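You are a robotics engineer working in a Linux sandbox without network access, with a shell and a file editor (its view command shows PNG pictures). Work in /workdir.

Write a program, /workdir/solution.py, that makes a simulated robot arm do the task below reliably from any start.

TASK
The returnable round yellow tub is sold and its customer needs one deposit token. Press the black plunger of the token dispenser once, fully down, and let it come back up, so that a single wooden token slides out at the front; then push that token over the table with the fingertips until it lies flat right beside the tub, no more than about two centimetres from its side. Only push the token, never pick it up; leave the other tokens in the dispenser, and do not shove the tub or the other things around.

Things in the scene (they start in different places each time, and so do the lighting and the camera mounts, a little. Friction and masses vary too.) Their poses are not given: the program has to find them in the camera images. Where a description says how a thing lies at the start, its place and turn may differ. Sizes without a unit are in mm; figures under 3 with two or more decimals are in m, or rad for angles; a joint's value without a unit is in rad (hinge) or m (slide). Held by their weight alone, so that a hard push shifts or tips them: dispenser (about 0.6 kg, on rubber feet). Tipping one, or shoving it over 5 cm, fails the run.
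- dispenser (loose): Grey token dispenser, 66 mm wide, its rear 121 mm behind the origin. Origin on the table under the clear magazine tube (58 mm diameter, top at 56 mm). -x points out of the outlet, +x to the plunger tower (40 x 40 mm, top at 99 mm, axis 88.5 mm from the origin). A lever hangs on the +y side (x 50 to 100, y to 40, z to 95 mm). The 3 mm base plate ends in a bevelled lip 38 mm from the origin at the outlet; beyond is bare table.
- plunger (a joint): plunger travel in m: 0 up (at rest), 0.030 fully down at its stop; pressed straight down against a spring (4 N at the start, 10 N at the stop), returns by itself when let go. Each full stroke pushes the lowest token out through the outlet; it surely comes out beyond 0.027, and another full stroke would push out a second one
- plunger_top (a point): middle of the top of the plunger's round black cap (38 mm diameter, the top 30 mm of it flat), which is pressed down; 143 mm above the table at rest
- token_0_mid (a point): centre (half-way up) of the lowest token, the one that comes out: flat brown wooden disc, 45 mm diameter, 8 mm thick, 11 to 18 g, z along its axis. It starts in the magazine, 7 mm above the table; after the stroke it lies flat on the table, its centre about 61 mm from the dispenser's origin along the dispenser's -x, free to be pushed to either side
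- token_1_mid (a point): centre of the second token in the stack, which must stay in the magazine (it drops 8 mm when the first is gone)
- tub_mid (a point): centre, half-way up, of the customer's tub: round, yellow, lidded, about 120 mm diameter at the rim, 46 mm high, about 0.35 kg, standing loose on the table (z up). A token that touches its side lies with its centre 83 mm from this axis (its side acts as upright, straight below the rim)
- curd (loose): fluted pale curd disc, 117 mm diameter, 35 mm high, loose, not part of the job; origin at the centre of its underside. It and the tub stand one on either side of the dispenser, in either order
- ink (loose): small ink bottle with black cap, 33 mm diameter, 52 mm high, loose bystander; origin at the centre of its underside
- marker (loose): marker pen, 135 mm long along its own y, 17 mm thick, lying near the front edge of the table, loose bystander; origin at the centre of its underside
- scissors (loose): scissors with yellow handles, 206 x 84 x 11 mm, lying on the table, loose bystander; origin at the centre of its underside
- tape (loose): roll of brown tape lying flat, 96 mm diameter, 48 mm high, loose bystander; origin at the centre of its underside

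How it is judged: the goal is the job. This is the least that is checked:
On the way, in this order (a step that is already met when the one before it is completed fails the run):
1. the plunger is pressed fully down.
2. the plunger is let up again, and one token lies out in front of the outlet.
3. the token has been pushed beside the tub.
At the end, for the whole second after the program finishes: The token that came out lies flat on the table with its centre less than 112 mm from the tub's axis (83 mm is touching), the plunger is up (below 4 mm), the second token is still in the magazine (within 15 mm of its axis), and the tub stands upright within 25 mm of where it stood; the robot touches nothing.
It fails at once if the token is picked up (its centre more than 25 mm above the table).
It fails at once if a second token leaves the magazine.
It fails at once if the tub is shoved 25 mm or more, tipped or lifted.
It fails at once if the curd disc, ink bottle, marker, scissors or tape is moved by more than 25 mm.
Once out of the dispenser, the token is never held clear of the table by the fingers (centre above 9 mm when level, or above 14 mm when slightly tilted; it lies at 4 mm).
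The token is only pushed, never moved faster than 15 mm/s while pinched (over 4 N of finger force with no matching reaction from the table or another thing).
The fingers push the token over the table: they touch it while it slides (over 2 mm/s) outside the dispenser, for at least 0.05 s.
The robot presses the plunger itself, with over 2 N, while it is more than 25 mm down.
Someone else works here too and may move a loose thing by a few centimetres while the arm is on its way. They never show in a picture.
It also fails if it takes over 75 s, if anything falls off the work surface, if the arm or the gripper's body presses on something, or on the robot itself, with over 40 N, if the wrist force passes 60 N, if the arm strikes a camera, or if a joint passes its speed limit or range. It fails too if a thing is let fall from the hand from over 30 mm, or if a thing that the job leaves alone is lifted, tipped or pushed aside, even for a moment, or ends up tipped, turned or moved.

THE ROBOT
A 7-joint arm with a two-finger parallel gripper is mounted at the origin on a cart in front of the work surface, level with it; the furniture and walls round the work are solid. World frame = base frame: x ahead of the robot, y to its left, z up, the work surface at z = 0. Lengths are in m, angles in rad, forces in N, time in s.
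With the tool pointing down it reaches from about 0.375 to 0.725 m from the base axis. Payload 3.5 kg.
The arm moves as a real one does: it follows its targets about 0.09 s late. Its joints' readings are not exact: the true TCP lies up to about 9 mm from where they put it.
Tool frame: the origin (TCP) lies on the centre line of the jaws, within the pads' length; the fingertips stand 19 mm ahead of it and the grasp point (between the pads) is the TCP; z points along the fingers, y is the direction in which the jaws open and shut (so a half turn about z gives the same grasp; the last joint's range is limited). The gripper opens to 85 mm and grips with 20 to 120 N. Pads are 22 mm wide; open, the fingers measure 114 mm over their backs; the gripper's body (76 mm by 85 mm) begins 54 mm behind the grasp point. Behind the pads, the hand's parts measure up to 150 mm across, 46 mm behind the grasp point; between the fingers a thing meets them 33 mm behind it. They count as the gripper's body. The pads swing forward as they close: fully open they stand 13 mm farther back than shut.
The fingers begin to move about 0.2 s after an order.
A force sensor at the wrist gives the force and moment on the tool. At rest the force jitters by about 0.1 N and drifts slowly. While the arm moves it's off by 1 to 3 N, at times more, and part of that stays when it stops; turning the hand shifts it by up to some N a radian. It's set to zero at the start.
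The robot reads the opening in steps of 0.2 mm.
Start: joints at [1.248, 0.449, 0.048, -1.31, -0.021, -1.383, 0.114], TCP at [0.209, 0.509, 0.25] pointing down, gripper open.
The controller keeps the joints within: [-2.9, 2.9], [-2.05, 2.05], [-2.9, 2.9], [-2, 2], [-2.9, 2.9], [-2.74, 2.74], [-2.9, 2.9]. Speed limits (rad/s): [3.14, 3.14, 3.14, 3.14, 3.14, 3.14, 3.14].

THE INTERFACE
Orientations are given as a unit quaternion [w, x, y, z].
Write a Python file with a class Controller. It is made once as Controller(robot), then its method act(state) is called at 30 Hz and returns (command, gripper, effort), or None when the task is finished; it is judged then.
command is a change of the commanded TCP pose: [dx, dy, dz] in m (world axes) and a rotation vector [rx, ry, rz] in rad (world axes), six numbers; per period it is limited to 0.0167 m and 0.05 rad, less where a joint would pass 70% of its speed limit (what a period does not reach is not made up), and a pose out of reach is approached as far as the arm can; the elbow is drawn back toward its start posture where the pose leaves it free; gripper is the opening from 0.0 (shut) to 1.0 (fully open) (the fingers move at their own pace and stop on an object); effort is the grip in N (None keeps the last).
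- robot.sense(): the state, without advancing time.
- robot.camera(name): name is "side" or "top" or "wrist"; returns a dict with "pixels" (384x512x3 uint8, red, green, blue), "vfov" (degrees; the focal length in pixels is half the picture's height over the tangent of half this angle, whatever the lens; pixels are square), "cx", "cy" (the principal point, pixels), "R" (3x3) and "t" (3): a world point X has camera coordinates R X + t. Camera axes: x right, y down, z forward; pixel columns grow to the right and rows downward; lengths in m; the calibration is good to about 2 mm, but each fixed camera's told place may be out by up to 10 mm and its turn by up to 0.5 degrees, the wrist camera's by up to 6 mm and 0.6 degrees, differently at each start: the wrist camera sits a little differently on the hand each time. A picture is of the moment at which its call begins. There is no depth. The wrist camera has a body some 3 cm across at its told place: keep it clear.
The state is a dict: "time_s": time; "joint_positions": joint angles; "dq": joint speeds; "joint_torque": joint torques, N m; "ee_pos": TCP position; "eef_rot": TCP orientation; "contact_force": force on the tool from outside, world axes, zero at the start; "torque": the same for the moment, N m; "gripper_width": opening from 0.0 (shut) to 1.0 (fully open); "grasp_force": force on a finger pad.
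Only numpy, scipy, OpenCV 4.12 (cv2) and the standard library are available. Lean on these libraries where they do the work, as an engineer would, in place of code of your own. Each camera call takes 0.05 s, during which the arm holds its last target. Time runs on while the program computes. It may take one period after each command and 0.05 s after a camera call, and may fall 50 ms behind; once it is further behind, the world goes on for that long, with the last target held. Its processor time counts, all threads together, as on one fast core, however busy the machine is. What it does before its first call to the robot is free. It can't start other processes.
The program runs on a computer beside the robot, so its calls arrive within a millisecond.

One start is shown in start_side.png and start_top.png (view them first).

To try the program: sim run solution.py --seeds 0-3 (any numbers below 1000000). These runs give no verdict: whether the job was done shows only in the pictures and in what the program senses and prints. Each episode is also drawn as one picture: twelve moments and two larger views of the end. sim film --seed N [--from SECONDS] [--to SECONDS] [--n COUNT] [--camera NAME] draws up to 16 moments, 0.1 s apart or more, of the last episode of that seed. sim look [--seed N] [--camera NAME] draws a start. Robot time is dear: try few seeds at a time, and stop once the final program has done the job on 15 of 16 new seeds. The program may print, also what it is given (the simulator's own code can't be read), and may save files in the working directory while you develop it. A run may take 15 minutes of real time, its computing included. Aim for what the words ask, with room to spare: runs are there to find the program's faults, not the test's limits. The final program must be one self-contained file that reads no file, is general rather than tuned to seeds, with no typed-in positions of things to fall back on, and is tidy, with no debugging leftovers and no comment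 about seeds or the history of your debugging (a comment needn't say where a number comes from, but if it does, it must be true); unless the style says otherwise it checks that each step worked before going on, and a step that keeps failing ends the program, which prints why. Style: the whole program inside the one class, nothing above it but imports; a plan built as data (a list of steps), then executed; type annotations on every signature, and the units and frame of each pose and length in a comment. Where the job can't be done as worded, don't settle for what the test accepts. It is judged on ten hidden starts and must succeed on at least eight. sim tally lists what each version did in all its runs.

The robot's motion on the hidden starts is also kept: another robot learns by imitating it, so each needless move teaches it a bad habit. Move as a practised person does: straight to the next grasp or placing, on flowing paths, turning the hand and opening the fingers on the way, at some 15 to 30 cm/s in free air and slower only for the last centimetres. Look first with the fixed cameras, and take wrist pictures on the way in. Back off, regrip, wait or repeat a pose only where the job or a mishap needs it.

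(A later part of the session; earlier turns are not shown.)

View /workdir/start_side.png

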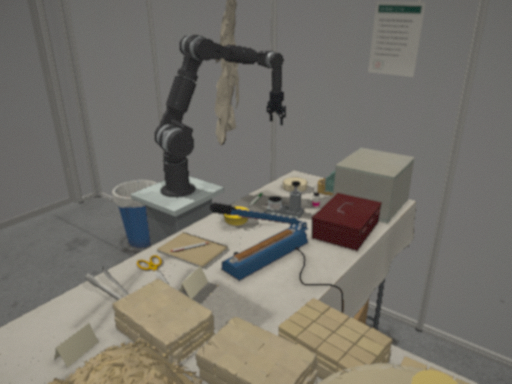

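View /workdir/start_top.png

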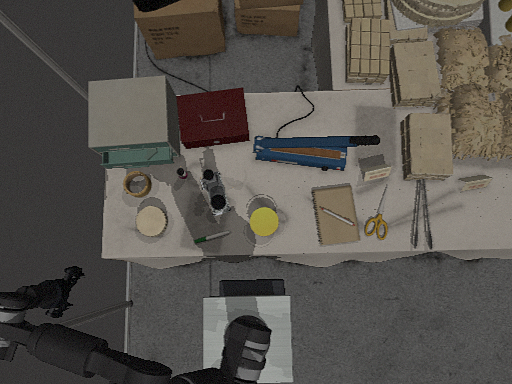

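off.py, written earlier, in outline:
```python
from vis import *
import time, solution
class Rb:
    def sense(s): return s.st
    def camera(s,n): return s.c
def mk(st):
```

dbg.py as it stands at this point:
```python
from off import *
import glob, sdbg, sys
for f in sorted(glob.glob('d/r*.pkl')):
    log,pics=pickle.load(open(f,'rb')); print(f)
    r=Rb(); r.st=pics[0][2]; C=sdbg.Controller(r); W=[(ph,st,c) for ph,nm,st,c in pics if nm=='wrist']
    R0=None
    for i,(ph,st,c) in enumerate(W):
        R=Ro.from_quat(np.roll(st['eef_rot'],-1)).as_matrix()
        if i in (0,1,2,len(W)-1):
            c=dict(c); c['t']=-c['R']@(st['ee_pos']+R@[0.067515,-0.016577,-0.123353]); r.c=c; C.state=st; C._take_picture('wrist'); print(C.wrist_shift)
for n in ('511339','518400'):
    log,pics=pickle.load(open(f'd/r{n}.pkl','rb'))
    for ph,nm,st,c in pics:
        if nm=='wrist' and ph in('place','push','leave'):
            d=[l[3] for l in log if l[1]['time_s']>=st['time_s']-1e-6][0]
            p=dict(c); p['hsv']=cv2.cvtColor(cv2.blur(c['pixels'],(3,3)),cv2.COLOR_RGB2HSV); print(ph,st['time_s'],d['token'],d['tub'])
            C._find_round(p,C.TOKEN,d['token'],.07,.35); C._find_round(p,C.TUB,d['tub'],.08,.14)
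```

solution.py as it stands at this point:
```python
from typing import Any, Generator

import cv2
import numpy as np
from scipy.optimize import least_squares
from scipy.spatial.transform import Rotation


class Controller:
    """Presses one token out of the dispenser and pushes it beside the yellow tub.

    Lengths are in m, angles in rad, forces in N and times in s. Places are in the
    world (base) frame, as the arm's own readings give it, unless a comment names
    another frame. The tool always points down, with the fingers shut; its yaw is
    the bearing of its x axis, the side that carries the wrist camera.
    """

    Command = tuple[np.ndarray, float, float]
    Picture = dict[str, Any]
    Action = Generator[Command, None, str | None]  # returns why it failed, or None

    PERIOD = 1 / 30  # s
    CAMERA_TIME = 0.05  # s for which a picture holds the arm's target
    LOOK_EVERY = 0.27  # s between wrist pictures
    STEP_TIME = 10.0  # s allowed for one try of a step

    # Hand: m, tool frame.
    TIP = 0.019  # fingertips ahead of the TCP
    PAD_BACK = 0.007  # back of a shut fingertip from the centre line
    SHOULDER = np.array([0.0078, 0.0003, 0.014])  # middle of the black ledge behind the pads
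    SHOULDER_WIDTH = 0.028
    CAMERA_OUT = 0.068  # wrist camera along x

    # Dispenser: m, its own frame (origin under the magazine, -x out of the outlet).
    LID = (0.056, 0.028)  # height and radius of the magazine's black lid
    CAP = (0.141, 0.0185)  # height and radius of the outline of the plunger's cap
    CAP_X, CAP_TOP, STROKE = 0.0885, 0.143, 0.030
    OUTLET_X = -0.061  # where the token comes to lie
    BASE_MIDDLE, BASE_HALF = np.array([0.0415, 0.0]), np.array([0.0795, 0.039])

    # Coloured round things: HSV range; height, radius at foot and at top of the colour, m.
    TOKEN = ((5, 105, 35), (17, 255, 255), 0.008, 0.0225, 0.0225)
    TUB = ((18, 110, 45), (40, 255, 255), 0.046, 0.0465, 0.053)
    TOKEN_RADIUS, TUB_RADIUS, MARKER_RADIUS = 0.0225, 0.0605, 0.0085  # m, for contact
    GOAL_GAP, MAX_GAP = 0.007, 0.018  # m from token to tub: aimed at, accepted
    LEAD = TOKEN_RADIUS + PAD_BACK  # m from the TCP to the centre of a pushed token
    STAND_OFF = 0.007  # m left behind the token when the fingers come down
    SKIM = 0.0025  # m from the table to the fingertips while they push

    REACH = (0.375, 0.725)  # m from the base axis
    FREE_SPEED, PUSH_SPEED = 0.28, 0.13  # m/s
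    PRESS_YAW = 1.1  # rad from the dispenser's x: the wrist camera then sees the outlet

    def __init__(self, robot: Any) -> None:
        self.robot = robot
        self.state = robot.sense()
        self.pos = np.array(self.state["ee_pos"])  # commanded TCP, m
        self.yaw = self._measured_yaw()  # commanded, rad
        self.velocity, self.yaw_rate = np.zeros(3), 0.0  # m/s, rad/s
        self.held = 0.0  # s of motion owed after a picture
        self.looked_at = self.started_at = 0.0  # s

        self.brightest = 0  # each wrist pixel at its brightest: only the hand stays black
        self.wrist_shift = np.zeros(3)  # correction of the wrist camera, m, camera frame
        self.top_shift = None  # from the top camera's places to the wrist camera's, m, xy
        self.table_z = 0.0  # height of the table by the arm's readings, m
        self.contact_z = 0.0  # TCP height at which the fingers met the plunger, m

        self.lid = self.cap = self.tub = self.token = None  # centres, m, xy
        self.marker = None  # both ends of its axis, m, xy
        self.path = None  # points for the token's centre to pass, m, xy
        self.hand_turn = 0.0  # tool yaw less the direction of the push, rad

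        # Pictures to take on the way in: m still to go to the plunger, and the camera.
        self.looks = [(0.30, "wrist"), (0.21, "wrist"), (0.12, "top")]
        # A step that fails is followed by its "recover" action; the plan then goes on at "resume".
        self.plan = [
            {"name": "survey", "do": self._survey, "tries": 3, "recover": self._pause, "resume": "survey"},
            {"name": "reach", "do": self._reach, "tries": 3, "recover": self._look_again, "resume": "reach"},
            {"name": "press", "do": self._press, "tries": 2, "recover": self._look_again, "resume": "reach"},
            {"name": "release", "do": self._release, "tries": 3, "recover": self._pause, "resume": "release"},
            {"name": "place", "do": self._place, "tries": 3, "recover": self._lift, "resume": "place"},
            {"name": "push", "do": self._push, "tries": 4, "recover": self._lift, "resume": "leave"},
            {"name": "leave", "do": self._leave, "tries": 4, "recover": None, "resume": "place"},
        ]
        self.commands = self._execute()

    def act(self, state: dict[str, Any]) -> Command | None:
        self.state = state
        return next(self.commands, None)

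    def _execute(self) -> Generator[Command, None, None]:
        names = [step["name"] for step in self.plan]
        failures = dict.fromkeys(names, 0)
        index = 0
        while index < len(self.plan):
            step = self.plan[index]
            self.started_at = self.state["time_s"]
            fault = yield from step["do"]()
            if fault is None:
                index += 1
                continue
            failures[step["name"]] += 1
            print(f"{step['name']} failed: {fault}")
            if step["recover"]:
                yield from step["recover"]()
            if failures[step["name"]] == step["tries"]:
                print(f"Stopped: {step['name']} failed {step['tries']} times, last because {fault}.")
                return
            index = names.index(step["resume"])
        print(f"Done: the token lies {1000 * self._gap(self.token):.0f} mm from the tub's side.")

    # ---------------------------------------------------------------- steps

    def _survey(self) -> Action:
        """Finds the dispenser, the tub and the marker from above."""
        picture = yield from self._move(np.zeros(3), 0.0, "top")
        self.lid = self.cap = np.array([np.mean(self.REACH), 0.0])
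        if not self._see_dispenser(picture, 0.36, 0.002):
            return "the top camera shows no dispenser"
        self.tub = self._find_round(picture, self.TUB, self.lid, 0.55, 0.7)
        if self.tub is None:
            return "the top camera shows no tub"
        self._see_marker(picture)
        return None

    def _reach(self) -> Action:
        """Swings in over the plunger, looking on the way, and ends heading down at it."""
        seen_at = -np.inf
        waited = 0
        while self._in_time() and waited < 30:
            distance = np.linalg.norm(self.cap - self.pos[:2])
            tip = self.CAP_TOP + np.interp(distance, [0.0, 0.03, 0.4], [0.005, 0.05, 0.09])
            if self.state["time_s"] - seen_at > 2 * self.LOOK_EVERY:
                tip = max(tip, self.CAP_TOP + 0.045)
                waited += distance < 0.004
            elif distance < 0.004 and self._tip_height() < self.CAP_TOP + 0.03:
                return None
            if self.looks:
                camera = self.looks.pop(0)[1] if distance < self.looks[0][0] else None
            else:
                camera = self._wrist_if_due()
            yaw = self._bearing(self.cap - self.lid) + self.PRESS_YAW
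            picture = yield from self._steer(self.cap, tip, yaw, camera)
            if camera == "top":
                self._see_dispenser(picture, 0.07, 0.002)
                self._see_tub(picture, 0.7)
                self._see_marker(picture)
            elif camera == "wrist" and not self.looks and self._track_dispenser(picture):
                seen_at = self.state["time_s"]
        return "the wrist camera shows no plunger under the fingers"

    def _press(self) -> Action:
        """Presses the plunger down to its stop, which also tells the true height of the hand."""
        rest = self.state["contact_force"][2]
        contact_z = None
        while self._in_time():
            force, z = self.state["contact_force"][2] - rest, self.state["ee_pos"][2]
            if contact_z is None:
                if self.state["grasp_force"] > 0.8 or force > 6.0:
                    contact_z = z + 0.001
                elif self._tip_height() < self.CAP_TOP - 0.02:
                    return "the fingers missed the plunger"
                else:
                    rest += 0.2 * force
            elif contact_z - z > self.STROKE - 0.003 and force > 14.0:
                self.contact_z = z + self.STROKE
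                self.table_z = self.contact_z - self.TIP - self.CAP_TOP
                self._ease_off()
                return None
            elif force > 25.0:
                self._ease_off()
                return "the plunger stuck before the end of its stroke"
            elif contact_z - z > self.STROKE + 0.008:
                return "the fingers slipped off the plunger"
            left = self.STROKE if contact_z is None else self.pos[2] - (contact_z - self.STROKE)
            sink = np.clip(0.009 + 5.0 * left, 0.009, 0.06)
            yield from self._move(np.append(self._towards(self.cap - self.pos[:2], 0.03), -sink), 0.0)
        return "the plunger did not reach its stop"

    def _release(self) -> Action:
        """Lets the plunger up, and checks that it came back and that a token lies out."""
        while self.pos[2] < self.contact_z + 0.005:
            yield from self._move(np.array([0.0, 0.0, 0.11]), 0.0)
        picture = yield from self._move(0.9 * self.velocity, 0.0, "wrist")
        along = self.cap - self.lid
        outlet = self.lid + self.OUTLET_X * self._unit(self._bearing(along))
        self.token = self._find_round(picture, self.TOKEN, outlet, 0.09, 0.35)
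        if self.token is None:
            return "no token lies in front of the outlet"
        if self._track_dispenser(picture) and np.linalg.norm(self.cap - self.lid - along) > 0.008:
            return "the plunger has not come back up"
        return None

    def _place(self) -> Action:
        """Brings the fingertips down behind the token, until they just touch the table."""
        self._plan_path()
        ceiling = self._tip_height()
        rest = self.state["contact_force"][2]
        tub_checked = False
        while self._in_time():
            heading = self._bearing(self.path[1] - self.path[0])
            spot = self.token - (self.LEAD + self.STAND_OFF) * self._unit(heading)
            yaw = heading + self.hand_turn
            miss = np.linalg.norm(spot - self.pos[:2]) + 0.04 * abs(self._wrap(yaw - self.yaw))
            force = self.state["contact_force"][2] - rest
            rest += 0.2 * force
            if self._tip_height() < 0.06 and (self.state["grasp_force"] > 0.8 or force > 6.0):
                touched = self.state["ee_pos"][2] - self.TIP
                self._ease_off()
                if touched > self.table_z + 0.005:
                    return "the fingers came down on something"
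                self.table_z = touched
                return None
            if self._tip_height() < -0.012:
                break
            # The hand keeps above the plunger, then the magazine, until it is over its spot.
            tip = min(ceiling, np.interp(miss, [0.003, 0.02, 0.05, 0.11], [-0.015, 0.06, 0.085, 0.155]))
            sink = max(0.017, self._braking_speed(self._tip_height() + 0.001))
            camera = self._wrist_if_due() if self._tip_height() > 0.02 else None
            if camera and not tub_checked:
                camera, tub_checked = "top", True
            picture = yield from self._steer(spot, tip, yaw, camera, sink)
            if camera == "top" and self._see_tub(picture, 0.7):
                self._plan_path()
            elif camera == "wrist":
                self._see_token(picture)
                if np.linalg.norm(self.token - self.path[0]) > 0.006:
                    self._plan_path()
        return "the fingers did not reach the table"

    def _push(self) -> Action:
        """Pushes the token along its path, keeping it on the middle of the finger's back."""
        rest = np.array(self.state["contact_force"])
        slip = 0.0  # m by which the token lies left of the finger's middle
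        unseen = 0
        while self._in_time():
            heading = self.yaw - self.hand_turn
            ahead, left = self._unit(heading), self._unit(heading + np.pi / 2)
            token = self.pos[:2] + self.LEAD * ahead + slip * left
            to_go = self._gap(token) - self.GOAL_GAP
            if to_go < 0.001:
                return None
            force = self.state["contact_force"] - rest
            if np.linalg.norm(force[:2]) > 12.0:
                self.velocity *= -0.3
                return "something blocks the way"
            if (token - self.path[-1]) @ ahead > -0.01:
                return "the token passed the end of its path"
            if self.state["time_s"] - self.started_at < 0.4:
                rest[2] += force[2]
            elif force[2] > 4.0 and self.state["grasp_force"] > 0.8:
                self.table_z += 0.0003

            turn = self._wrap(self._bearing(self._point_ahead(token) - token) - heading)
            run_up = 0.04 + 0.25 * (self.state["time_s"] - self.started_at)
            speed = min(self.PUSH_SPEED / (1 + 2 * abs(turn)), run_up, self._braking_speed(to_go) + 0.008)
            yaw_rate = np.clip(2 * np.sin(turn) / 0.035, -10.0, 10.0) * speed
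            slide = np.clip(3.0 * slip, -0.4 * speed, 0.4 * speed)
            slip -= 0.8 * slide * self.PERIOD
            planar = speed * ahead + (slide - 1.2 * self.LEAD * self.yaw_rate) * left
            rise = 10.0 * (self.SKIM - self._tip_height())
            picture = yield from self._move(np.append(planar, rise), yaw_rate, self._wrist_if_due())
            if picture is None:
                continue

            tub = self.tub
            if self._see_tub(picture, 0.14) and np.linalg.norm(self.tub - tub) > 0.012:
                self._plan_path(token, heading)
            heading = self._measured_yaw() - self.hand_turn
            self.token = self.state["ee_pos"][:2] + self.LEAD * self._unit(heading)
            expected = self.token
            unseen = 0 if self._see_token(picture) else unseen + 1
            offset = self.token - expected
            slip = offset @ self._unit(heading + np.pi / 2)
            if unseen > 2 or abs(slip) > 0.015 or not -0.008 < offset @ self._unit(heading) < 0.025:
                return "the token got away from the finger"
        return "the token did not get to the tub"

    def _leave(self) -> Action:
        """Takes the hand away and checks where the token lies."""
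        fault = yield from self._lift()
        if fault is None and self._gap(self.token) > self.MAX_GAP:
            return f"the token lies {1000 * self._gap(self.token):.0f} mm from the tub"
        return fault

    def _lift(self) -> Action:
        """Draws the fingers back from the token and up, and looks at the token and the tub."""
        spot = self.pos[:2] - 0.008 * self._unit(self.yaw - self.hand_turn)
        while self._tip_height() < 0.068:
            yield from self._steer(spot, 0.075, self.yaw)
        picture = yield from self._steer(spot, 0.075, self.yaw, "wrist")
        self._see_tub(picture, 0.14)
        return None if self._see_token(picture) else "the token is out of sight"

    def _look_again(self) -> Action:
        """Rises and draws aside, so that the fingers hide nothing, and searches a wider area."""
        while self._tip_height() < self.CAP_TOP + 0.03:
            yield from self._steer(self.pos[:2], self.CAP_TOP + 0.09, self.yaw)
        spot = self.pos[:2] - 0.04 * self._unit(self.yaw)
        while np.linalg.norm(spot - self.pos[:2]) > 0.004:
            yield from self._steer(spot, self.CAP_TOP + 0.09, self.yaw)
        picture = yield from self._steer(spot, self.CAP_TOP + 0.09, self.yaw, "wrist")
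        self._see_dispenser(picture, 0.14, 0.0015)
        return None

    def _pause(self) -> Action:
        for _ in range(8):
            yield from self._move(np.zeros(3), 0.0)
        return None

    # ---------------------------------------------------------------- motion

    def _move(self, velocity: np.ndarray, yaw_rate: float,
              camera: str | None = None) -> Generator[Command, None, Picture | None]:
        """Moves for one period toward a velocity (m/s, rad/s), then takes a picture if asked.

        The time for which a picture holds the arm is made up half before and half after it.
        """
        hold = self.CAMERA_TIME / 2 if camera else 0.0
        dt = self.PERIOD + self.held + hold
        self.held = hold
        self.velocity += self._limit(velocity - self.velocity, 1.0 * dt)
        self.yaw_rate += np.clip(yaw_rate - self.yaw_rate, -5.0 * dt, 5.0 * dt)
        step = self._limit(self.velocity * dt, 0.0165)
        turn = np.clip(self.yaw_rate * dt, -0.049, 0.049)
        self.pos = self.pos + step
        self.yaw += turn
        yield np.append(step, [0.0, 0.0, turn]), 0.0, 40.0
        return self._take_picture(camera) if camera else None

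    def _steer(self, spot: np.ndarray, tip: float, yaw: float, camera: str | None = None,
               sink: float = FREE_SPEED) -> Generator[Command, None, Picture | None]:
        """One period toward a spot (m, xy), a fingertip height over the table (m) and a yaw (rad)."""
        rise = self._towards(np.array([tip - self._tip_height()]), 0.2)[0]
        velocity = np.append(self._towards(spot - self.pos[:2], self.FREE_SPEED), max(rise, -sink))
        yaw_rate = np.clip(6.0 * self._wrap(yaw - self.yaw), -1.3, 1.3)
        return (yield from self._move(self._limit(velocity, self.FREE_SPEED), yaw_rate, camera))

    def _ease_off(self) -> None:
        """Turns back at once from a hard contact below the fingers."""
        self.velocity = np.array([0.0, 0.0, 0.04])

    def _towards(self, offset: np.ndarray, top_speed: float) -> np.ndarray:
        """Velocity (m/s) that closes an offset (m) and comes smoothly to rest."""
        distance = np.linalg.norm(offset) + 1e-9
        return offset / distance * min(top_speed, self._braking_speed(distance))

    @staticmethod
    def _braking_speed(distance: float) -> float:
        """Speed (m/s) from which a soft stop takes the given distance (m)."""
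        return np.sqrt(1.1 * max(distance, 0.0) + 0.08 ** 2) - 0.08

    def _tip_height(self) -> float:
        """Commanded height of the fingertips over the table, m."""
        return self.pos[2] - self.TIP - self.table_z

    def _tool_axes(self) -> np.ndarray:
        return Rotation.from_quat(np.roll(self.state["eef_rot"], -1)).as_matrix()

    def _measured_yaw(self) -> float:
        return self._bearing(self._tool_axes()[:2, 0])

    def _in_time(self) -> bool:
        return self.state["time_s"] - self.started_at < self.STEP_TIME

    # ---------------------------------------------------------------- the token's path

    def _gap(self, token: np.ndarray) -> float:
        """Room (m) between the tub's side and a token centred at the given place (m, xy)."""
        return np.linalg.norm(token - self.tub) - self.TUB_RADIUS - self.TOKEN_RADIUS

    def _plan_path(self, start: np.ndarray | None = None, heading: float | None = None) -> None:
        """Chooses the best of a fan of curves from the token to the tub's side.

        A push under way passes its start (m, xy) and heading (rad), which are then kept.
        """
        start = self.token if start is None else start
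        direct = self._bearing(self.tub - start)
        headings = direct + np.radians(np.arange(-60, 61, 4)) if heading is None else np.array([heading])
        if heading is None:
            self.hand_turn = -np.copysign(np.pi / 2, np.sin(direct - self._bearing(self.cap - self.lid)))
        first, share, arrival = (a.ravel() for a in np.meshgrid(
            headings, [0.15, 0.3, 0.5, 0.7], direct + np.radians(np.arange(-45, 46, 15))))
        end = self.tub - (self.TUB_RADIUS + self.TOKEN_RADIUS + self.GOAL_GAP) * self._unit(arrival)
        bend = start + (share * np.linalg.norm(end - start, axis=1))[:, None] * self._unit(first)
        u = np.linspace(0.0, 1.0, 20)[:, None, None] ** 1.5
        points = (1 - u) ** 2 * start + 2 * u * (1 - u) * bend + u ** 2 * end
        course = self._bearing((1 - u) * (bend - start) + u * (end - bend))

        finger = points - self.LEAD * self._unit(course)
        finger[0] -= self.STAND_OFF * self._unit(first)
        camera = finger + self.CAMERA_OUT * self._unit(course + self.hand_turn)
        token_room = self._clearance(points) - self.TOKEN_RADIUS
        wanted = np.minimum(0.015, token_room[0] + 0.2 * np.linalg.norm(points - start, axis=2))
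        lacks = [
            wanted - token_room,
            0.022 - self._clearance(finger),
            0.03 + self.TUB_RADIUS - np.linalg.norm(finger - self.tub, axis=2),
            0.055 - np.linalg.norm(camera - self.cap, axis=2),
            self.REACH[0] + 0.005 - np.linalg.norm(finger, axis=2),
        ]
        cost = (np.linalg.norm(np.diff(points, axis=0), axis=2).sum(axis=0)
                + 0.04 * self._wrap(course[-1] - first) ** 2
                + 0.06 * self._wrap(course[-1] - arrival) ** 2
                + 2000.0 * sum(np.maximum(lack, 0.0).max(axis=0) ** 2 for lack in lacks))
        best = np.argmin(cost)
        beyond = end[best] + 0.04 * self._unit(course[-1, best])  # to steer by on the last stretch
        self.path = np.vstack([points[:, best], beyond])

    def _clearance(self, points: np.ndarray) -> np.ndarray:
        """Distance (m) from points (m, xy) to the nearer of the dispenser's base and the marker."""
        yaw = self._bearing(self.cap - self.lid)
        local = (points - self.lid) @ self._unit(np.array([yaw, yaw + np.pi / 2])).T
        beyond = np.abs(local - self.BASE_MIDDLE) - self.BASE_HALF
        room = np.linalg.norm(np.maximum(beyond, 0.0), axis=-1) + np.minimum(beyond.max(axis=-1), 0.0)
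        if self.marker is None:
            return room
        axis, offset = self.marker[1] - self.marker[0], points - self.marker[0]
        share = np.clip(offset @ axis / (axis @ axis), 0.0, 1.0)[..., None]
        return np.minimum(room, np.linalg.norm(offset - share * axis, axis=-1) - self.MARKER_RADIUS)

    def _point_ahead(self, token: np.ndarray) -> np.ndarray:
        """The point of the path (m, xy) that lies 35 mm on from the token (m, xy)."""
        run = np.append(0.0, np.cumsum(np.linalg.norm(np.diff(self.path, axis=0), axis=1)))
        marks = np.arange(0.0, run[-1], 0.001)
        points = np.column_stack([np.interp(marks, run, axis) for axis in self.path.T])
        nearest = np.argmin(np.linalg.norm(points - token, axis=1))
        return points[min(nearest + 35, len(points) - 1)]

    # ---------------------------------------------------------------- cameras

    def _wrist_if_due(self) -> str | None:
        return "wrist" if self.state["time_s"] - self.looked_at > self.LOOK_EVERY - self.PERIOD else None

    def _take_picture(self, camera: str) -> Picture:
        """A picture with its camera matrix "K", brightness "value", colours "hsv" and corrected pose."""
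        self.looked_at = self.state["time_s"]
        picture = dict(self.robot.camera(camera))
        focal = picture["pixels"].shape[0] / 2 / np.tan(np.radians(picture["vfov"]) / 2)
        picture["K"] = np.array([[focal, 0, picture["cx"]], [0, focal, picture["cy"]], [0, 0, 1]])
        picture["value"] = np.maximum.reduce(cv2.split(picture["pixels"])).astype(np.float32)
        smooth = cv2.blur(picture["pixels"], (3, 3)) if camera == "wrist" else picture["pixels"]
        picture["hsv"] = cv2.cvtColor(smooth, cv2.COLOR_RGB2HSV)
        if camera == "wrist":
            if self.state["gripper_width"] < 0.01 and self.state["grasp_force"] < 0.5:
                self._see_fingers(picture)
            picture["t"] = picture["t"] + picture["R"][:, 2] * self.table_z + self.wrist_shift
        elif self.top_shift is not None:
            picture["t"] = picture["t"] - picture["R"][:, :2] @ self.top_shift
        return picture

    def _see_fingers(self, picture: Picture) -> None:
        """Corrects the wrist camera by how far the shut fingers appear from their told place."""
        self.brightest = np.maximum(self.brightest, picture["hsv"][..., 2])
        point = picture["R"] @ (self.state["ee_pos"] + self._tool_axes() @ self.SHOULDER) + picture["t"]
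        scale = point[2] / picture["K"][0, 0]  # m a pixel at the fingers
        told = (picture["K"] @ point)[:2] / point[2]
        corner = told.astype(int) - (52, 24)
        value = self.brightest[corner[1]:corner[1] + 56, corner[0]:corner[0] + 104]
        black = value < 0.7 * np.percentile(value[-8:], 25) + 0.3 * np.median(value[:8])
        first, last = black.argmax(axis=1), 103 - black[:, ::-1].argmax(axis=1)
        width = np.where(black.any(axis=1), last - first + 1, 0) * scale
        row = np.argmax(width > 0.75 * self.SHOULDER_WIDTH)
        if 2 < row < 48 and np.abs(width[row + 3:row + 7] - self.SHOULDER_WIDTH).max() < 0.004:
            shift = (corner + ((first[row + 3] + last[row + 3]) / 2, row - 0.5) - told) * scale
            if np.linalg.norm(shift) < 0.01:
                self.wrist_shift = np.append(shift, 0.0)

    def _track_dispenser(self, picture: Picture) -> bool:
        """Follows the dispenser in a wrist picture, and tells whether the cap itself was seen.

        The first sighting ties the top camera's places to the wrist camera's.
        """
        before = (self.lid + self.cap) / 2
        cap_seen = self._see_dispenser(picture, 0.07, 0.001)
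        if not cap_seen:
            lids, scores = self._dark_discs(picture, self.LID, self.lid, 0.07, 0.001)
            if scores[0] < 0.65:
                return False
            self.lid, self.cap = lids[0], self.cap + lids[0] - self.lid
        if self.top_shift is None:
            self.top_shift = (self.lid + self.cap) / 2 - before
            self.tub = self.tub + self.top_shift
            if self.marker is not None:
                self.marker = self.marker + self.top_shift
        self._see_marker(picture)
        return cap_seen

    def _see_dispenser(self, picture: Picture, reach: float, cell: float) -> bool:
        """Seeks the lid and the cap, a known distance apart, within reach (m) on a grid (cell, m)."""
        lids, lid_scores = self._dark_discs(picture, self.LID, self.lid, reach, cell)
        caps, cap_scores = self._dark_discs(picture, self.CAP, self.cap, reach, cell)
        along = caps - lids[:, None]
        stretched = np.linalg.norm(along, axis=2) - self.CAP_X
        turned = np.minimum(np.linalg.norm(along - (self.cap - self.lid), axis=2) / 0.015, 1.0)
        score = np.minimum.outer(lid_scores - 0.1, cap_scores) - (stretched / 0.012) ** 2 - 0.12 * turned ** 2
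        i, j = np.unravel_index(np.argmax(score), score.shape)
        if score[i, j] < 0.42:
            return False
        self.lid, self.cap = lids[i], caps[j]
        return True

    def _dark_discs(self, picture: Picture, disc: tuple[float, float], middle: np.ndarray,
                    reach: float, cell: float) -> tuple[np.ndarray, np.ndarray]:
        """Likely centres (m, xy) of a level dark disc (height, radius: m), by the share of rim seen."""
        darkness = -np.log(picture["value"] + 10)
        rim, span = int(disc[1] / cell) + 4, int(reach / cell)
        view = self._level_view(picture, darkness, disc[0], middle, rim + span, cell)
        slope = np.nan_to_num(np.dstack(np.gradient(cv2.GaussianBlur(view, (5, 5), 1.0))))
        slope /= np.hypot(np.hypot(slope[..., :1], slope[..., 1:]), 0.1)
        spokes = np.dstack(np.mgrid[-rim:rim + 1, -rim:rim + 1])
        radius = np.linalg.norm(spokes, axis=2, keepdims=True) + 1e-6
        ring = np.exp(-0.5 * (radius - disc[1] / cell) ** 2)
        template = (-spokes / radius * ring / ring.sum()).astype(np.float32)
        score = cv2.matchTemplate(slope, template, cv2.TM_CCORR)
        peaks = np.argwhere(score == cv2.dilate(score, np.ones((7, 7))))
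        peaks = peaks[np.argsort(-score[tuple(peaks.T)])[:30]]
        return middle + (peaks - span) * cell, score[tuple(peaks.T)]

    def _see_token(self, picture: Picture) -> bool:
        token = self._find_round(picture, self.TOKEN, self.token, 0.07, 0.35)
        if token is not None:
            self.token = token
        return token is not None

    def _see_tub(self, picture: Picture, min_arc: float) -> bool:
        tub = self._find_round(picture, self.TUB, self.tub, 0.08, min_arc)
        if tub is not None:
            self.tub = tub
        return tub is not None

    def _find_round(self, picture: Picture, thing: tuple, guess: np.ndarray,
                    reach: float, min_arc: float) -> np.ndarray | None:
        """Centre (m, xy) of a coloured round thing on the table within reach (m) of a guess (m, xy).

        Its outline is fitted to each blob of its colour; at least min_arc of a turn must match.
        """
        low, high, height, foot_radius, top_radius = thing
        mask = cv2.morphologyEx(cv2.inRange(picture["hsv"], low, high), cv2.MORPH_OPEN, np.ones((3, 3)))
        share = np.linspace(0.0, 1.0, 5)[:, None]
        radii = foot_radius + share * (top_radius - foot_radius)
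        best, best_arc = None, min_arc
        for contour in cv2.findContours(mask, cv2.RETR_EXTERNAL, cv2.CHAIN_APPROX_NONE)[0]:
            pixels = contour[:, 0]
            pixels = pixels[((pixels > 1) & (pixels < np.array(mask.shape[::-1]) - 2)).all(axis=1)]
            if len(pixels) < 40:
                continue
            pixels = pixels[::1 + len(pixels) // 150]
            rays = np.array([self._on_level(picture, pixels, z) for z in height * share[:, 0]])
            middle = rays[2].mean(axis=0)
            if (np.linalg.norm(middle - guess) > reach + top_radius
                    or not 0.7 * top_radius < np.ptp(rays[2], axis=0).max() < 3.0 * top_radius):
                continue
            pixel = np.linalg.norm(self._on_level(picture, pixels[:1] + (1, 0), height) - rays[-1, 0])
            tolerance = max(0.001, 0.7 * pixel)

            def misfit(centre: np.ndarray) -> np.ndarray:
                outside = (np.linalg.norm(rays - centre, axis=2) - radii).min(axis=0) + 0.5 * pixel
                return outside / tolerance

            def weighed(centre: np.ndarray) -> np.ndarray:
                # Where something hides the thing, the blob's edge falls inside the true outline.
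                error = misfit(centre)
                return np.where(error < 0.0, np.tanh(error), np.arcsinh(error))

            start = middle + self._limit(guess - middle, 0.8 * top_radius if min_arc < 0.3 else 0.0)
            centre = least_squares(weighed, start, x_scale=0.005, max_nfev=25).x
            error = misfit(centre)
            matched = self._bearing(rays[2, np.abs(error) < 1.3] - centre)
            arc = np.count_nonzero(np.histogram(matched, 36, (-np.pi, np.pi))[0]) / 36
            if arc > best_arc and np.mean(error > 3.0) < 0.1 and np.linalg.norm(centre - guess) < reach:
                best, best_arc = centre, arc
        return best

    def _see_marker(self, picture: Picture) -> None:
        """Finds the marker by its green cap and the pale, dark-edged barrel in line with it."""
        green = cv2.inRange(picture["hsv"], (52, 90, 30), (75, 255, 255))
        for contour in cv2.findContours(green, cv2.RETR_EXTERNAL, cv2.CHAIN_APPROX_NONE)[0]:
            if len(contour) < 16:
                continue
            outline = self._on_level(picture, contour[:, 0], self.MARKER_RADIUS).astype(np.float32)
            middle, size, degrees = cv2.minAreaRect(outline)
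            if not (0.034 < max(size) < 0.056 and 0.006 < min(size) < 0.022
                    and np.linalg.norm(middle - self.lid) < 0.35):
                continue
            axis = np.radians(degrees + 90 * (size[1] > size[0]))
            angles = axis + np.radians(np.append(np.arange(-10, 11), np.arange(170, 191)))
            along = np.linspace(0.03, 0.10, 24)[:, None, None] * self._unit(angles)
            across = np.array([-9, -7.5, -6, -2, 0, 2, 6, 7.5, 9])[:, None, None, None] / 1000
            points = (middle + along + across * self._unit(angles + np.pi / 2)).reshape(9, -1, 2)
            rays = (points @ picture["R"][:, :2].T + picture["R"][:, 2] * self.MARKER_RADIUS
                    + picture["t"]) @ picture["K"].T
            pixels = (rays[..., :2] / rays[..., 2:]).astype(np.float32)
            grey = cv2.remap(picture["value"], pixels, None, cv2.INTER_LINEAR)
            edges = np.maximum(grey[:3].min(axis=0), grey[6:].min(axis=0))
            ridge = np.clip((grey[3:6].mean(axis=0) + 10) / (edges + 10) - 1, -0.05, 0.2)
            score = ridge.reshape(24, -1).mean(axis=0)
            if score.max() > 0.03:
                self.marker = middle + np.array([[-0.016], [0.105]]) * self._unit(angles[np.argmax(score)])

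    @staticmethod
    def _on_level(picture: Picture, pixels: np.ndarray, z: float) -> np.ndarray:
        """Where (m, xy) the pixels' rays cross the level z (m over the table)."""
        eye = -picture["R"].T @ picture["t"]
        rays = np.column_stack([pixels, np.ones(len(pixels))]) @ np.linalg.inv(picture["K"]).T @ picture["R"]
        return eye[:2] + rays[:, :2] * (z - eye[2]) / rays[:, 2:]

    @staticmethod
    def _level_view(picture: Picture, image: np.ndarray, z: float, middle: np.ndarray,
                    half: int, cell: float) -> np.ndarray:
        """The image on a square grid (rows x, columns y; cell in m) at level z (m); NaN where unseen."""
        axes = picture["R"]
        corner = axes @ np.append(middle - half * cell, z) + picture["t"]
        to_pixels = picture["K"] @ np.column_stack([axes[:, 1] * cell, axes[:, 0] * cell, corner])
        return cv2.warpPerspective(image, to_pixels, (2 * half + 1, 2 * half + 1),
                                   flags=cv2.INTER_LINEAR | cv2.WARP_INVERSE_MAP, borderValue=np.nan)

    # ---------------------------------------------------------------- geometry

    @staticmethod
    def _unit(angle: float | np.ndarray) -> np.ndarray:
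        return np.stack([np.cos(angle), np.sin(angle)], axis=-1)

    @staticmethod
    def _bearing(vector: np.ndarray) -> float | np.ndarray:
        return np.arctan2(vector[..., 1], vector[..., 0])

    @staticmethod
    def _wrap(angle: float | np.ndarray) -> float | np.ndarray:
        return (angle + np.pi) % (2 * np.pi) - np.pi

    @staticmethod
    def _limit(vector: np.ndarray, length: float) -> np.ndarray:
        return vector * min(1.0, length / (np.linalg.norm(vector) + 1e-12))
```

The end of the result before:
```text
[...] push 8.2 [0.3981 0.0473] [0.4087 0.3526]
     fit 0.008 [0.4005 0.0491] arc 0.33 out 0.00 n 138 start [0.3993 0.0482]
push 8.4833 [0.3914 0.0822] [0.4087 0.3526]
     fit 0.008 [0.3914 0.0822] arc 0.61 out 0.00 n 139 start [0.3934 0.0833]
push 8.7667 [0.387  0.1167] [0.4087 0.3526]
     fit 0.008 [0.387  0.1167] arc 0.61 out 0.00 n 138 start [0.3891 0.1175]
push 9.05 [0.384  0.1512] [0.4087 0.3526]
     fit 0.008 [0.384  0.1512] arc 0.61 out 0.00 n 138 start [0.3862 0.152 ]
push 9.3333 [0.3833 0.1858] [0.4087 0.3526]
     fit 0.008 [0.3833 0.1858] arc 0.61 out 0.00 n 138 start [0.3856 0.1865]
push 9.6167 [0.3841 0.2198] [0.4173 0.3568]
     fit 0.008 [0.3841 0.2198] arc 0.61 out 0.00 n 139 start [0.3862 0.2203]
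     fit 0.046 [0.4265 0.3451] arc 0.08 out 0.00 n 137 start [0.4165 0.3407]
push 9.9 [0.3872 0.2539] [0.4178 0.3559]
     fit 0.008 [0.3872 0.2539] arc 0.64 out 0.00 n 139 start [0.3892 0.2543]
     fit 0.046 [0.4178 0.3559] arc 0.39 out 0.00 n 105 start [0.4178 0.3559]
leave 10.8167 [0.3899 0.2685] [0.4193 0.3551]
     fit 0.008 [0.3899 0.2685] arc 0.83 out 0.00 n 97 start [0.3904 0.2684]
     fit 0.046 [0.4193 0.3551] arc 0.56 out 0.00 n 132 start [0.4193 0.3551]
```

```bash
cd /workdir; python3 - <<'E'
s=open('solution.py').read()
def rep(a,b):
    global s
    assert s.count(a)==1,a
    s=s.replace(a,b)
def block(a,b,new):
    global s
    i=s.index(a); j=s.index(b,i); s=s[:i]+new+s[j:]
rep('''        if 2 < row < 48 and np.abs(width[row + 3:row + 7] - self.SHOULDER_WIDTH).max() < 0.004:
''','''        if (2 < row < 48 and width[row - 3] < 0.6 * self.SHOULDER_WIDTH
                and np.abs(width[row + 3:row + 7] - self.SHOULDER_WIDTH).max() < 0.004):
''')
block('''        share = np.linspace(0.0, 1.0, 5)[:, None]''','''    def _see_marker''','''        levels, radii = np.linspace(0.0, height, 5), np.linspace(foot_radius, top_radius, 5)
        best, best_arc = None, min_arc
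        for contour in cv2.findContours(mask, cv2.RETR_EXTERNAL, cv2.CHAIN_APPROX_NONE)[0]:
            pixels = contour[:, 0]
            pixels = pixels[((pixels > 1) & (pixels < np.array(mask.shape[::-1]) - 2)).all(axis=1)]
            if len(pixels) < 40:
                continue
            pixels = pixels[::1 + len(pixels) // 120]
            rays = np.array([self._on_level(picture, pixels, z) for z in levels])
            middle = rays[2].mean(axis=0)
            if (np.linalg.norm(middle - guess) > reach + top_radius
                    or not 0.7 * top_radius < np.ptp(rays[2], axis=0).max() < 3.0 * top_radius):
                continue
            pixel = np.linalg.norm(self._on_level(picture, pixels[:1] + (1, 0), height) - rays[-1, 0])
            start = middle + self._limit(guess - middle, 0.8 * top_radius)
            centre, arc = self._fit_outline(rays, radii - 0.5 * pixel, start, max(0.001, 0.7 * pixel))
            if arc > best_arc and np.linalg.norm(centre - guess) < reach:
                best, best_arc = centre, arc
        return best

    def _fit_outline(self, rays: np.ndarray, radii: np.ndarray, start: np.ndarray,
                     tolerance: float) -> tuple[np.ndarray, float]:
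        """Centre (m, xy) of a stack of circles (radii, m) that the rays graze, and the share of a turn matched.

        rays[level, ray] is where (m, xy) a ray crosses a circle's level; tolerance is in m.
        """
        def outside(fit: np.ndarray) -> np.ndarray:
            return (np.linalg.norm(rays - fit[:2], axis=2) - radii[:, None] - fit[2]).min(axis=0)

        def residuals(fit: np.ndarray, scale: float) -> np.ndarray:
            # Where something hides the thing, the blob's edge falls inside the true outline.
            error = outside(fit) / scale
            return np.append(np.where(error < 0.0, np.tanh(error), np.arcsinh(error)), 3.0 * fit[2] / scale)

        fit = np.append(start, 0.0)  # centre and change of radius, m
        for scale in (4.0 * tolerance, tolerance):
            fit = least_squares(residuals, fit, args=(scale,), x_scale=0.005, ftol=1e-3, max_nfev=15).x
        error = outside(fit) / tolerance
        if np.mean(error > 3.0) > 0.1 or abs(fit[2]) > 0.003:
            return fit[:2], 0.0
        matched = self._bearing(rays[2, np.abs(error) < 1.3] - fit[:2])
        return fit[:2], np.count_nonzero(np.histogram(matched, 36, (-np.pi, np.pi))[0]) / 36

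''')
open('solution.py','w').write(s)
E
cat > dbg.py <<'E'
from off import *
import glob, sys
for f in (sorted(glob.glob('d/r*.pkl')) if len(sys.argv)<2 else [f'd/r{n}.pkl' for n in sys.argv[1:]]):
    log,pics=pickle.load(open(f,'rb')); print(f); C,r=mk(pics[0][2]); o=C._fit_outline; out=[]
    def fo(*a): x=o(*a); out.append(x); return x
    C._fit_outline=fo; T=log[-1][3]['tub']
    for ph,nm,st,c in pics:
        if nm=='wrist' and ph in('place','push','leave','release'):
            d=[l[3] for l in log if l[1]['time_s']>=st['time_s']-1e-6][0]
            p=dict(c); p['hsv']=cv2.cvtColor(cv2.blur(c['pixels'],(3,3)),cv2.COLOR_RGB2HSV); t=time.process_time()
            out.clear(); C._find_round(p,C.TOKEN,d['token']+[.005,-.005],.07,.3); s=' tok '+' '.join('%s %.2f'%(((x-d['token'])*1000).round(1),a) for x,a in out)
            for off in ([.008,.006],[-.03,.02],[0,-.04]):
              out.clear(); C._find_round(p,C.TUB,T+off,.08,.14); s+=' tub '+' '.join('%s %.2f'%(((x-T)*1000).round(1),a) for x,a in out) if out else ''
            print(' ',ph,'%.2f'%st['time_s'],s,'%.3f'%(time.process_time()-t))
E
python3 dbg.py; python3 off.py | head -16 | cut -c1-70
```

```text
d/r491414.pkl
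  release 4.38  tok [-0.9 -0.1] 0.72 tub [-6.   1.4] 0.28 tub [-6.   1.4] 0.28 tub [-6.   1.4] 0.28 0.023
  place 4.88  tok [-0.4 -0.2] 0.92 tub [-4.5  1.6] 0.33 tub [-4.5  1.6] 0.33 tub [ -5.4 -57.2] 0.08 0.021
  place 5.13  tok [-0.1 -0.1] 1.00 tub [-3.6  2.2] 0.33 tub [-3.6  2.2] 0.33 tub [-3.6  2.2] 0.33 0.017
  place 5.38  tok [-0.1 -0. ] 1.00 tub [-2.2  2.5] 0.25 tub [-2.2  2.5] 0.25 tub [-2.2  2.5] 0.25 0.019
  place 5.63  tok [-0.5  0. ] 0.92 0.007
  push 6.68  tok [-0.  0.] 0.56 0.006
  push 6.93  tok [0.  0.1] 0.61 0.007
  push 7.18  tok [0.1 0.1] 0.64 0.006
  push 7.43  tok [0.2 0.1] 0.64 tub [-2.1  4.1] 0.22 tub [-2.1  4.1] 0.22 tub [-19.3 -47.1] 0.06 0.019
  push 7.68  tok [0.2 0.1] 0.61 tub [-1.6  3.3] 0.39 tub [-1.6  3.3] 0.39 tub [-1.6  3.3] 0.39 0.017
  push 7.93  tok [0.1 0. ] 0.61 tub [-0.6  1.9] 0.44 tub [-0.6  1.9] 0.44 tub [-0.6  1.9] 0.44 0.021
  leave 8.68  tok [ 0. -0.] 1.00 tub [ 0.4 -2.1] 0.53 tub [ 0.4 -2.1] 0.53 tub [ 0.4 -2.1] 0.53 0.021
d/r496380.pkl
  release 4.43  tok [-0.8  0.1] 0.67 tub [-1.5  1.6] 0.28 tub [-1.5  1.6] 0.28 tub [-1.5  1.6] 0.28 0.021
  place 5.00  tok [1.2 0.2] 0.89 tub [-0.4  0.9] 0.50 tub [-0.4  0.9] 0.50 tub [-0.4  0.9] 0.50 0.017
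  place 5.28  tok [-0.4 -0.1] 1.00 tub [-0.6 -0.2] 0.33 tub [-0.6 -0.2] 0.33 tub [ -4.6 -43.8] 0.06 0.017
  place 5.57  tok [-0.5  0. ] 0.92 0.006
  push 6.52  tok [-0.2  0.1] 0.47 0.006
  push 6.80  tok [-0.   0.2] 0.58 0.006
  push 7.08  tok [0.4 0.1] 0.61 0.007
  push 7.37  tok [0.4 0.1] 0.61 tub [-2.7  2.2] 0.33 tub [-2.7  2.2] 0.33 tub [-10.4 -53.8] 0.06 0.020
  push 7.65  tok [0.5 0.1] 0.61 tub [-1.9  2. ] 0.39 tub [-1.9  2. ] 0.39 tub [-1.9  2. ] 0.39 0.018
  leave 8.43  tok [-0.3  0.1] 1.00 tub [ 2.1 -3.7] 0.58 tub [ 2.1 -3.7] 0.58 tub [ 2.1 -3.7] 0.58 0.020
d/r497933.pkl
  release 4.15  tok [-0.6 -0. ] 0.69 0.009
  place 4.65  tok [-0.6 -0.2] 0.94 0.006
  place 4.90  tok [0.3 0.4] 0.67 0.007
  place 5.15  tok [0.7 0.4] 0.72 0.006
  place 5.40  tok [0.6 0.2] 0.83 0.007
  place 5.65  tok [0.4 0.4] 0.83 0.006
  push 6.57  tok [10.3 -4.2] 0.36 0.006
  push 6.82  tok [ 8.2 -9.2] 0.36 0.006
  push 7.07  tok [ 0.5 -0.2] 0.56 0.006
  push 7.32  tok [ 0.5 -0.1] 0.53 0.006
  push 7.57  tok [ 0.5 -0.1] 0.53 0.005
  push 7.82  tok [0.5 0.1] 0.53 0.005
  push 8.07  tok [0.6 0.1] 0.53 0.005
  push 8.32  tok [0.5 0.1] 0.53 0.007
  push 8.57  tok [0.4 0.1] 0.53 0.005
  push 8.82  tok [0.5 0.2] 0.53 0.006
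  push 9.07  tok [0.4 0.3] 0.53 tub [ 0.3 -1.5] 0.28 tub [ 0.3 -1.5] 0.28 tub [ 0.3 -1.5] 0.28 0.018
  leave 9.75  tok [0.2 0. ] 1.00 tub [ 0.5 -0.8] 0.42 tub [-18.5  13.8] 0.08 tub [ 0.5 -0.8] 0.42 0.017
d/r503412.pkl
  release 4.75  tok [ 2.5 -0.2] 0.64 0.009
  place 5.32  tok [-0.7 -0.1] 0.94 0.007
  place 5.60  tok [ 0.6 -0.2] 1.00 0.006
  place 5.88  tok [ 1.  -0.4] 1.00 0.006
  push 6.80  tok [-0. -0.] 0.56 0.007
  push 7.08  tok [0.1 0. ] 0.69 0.006
  push 7.37  tok [0.2 0.1] 0.64 0.007
  push 7.65  tok [0.2 0.2] 0.61 0.008
  push 7.93  tok [0.2 0.2] 0.64 0.007
  push 8.22  tok [0.2 0.1] 0.64 0.008
  push 8.50  tok [0.3 0.2] 0.61 0.007
  push 8.78  tok [0.2 0.2] 0.61 tub [-6.8  5.4] 0.14 tub [-6.8  5.4] 0.14 tub [-6.8  5.4] 0.14 0.022
  push 9.07  tok [0.2 0.2] 0.61 tub [-4.2  3.8] 0.25 tub [-4.2  3.8] 0.25 tub [ 34.8 -65.6] 0.06 0.021
  push 9.35  tok [0.2 0.2] 0.61 tub [-3.5  3.3] 0.28 tub [-3.5  3.3] 0.28 tub [ 14.4 -30.9] 0.06 0.020
  leave 10.03  tok [ 0.1 -0. ] 1.00 tub [ 1.3 -1.2] 0.50 tub [ 1.3 -1.2] 0.50 tub [ 1.3 -1.2] 0.50 0.021
d/r511339.pkl
  release 4.75  tok [-0.7  0.1] 0.61 0.008
  place 5.32  tok [-1.   0.7] 0.97 tub [-1.  -3.7] 0.17 tub [-1.  -3.7] 0.17 tub [-1.  -3.7] 0.17 0.016
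  place 5.60  tok [-2.8  1.9] 0.72 tub [-0.4 -3.1] 0.42 tub [-0.4 -3.1] 0.42 tub [-0.4 -3.1] 0.42 0.015
  place 5.88  tok [1.3 0.7] 0.92 tub [-2.  -0.3] 0.39 tub [-2.  -0.3] 0.39 tub [-2.  -0.3] 0.39 0.016
  place 6.17  tok [ 2.2 -0.5] 0.81 tub [0.7 0.9] 0.11 tub [0.7 0.9] 0.11 tub [0.7 0.9] 0.11 0.016
  push 6.85  tok [ 1.1 -0.8] 0.44 0.007
  push 7.13  tok [ 0.9 -2.7] 0.56 0.005
  push 7.42  tok [ 0.9 -2.5] 0.75 tub [-0.6  0.1] 0.28 tub [-0.6  0.1] 0.28 tub [-0.6  0.1] 0.28 0.015
  push 7.70  tok [-2.7 -0.2] 0.61 tub [0.1 0.4] 0.39 tub [0.1 0.4] 0.39 tub [0.1 0.4] 0.39 0.017
  push 8.38  tok [ 1.4 -0. ] 1.00 tub [-0.2 -0.3] 0.47 tub [-0.2 -0.3] 0.47 tub [-0.2 -0.3] 0.47 0.018
  leave 8.47  tok [ 1.4 -0. ] 1.00 tub [-0.2 -0.3] 0.50 tub [-0.2 -0.3] 0.50 tub [-0.2 -0.3] 0.50 0.018
d/r518400.pkl
  release 5.02  tok [-0.9 -0.4] 0.67 0.008
  place 5.58  tok [1.6 0.8] 0.86 0.006
  place 5.87  tok [-1.3  0. ] 0.94 0.005
  place 6.15  tok [1.7 0.2] 0.89 0.006
  push 7.07  tok [-0.7  0. ] 0.61 0.006
  push 7.35  tok [1.1 0.2] 0.69 0.006
  push 7.63  tok [-0.6 -0.3] 0.61 0.006
  push 7.92  tok [0.8 0.3] 0.61 0.007
  push 8.20  tok [-0.4 -0.1] 0.64 0.006
  push 8.48  tok [0.8 0.4] 0.69 0.006
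  push 8.77  tok [0.8 0.3] 0.69 0.006
  push 9.05  tok [0.8 0.3] 0.67 0.007
  push 9.33  tok [0.7 0.2] 0.64 0.007
  push 9.62  tok [0.9 0.2] 0.72 tub [-2.   1.8] 0.19 tub [-2.   1.8] 0.19 tub [  6.3 -34.7] 0.00 0.017
  push 9.90  tok [0.8 0.2] 0.69 tub [-1.6  1.5] 0.39 tub [-1.6  1.5] 0.39 tub [-1.6  1.5] 0.39 0.018
  leave 10.82  tok [ 0.7 -0.3] 1.00 tub [ 1.5 -3.9] 0.56 tub [ 1.5 -3.9] 0.56 tub [ 1.5 -3.9] 0.56 0.018
0 None [0.47  0.046] [0.554 0.02 ] [0.4257 0.3821] [0.3489 0.1465 0.36
1 None [0.464 0.19 ] [0.548 0.212] [0.3955 0.4167] [0.3306 0.1472 0.33
2 None [0.526 0.158] [0.612 0.136] [0.4798 0.344 ] [0.3865 0.1927 0.38
3 None [0.468 0.132] [0.556 0.14 ] [ 0.5471 -0.1545] [ 0.3488  0.093  
4 None [0.524 0.042] [0.608 0.02 ] [ 0.4362 -0.1681] [0.3505 0.1415 0.
5 None [0.5   0.038] [0.586 0.026] [ 0.4129 -0.1546] [0.3658 0.1532 0.
6 None [0.466 0.074] [0.554 0.07 ] [0.4278 0.2755] [ 0.352   0.1081  0
7 None [0.514 0.134] [0.6  0.12] [0.4163 0.2702] [ 0.333   0.1172  0.3
8 None [0.52  0.116] [0.606 0.13 ] [0.3822 0.3416] [ 0.3519  0.0839  0
9 None [0.49  0.126] [0.576 0.14 ] [ 0.4527 -0.1051] [0.3609 0.1433 0.
10 None [0.498 0.12 ] [0.584 0.1  ] [ 0.4472 -0.1226] [0.3687 0.1534 0
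11 None [ 0.464 -0.022] [ 0.55  -0.046] [ 0.3868 -0.1346] [0.3537 0.17
12 None [0.516 0.126] [0.6   0.108] [ 0.4626 -0.1328] [ 0.3482  0.09  
13 None [0.512 0.12 ] [0.598 0.106] [0.4633 0.3314] [0.4077 0.1738 0.4
14 None [ 0.49  -0.026] [ 0.574 -0.006] [0.4079 0.3677] [0.3299 0.2046
15 None [0.562 0.07 ] [0.648 0.046] [0.4084 0.4188] [0.3687 0.1463 0.3
```

```bash
cd /workdir; cat > cal.py <<'E'
from off import *
import glob
from scipy.optimize import least_squares
C=solution.Controller; runs=[]; ims=[]
for f in sorted(glob.glob('d/r*.pkl')):
    if '511339' in f: continue
    log,pics=pickle.load(open(f,'rb')); T=log[-1][3]['tub']; L=[]
    for ph,nm,st,c in pics:
        if nm!='wrist': continue
        hsv=cv2.cvtColor(cv2.blur(c['pixels'],(3,3)),cv2.COLOR_RGB2HSV)
        if '497933' in f and ph=='push' and len(ims)<2 or ph=='leave':
            im=c['pixels'][...,::-1].copy()
            for th in (C.TOKEN,C.TUB):
                m=cv2.morphologyEx(cv2.inRange(hsv,*th[:2]),cv2.MORPH_OPEN,np.ones((3,3))); cv2.drawContours(im,cv2.findContours(m,0,1)[0],-1,(255,0,0))
            ims.append(im)
        if ph not in('push','leave'): continue
        m=cv2.morphologyEx(cv2.inRange(hsv,*C.TUB[:2]),cv2.MORPH_OPEN,np.ones((3,3))); cs=cv2.findContours(m,0,1)[0]
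        if not cs: continue
        p=max(cs,key=cv2.contourArea)[:,0]; p=p[(p>1).all(1)&(p<[510,382]).all(1)]
        if len(p)>150: L.append((c,p[::3]))
    runs.append((T,L))
def res(x):
    o=[]
    for i,(T,L) in enumerate(runs):
        for c,p in L:
            o.append(np.min([np.linalg.norm(C._on_level(c,p,x[0]*(1-u)+x[1]*u)-x[4+2*i:6+2*i],axis=1)-(x[2]*(1-u)+x[3]*u) for u in np.linspace(0,1,5)],0))
    return np.concatenate(o)
x0=np.r_[0,.046,.0465,.053,np.concatenate([T for T,L in runs])]
r=least_squares(res,x0,loss='cauchy',f_scale=.0007,x_scale=.001); print(r.x[:4],(r.x-x0)[4:]*1000,np.median(abs(r.fun)))
ims+=[ims[0]*0]*8
cv2.imwrite('pics/b.png',np.vstack([np.hstack(ims[:4]),np.hstack(ims[4:8])]))
E
python3 cal.py
```

View /workdir/pics/b.png

```text
[0.0059 0.0415 0.0468 0.0528] [-0.3638  0.5757  0.3783 -0.8132 -0.6785  2.1209 -1.2326  1.438   0.3273 -0.9027] 0.0003395872240706428
```

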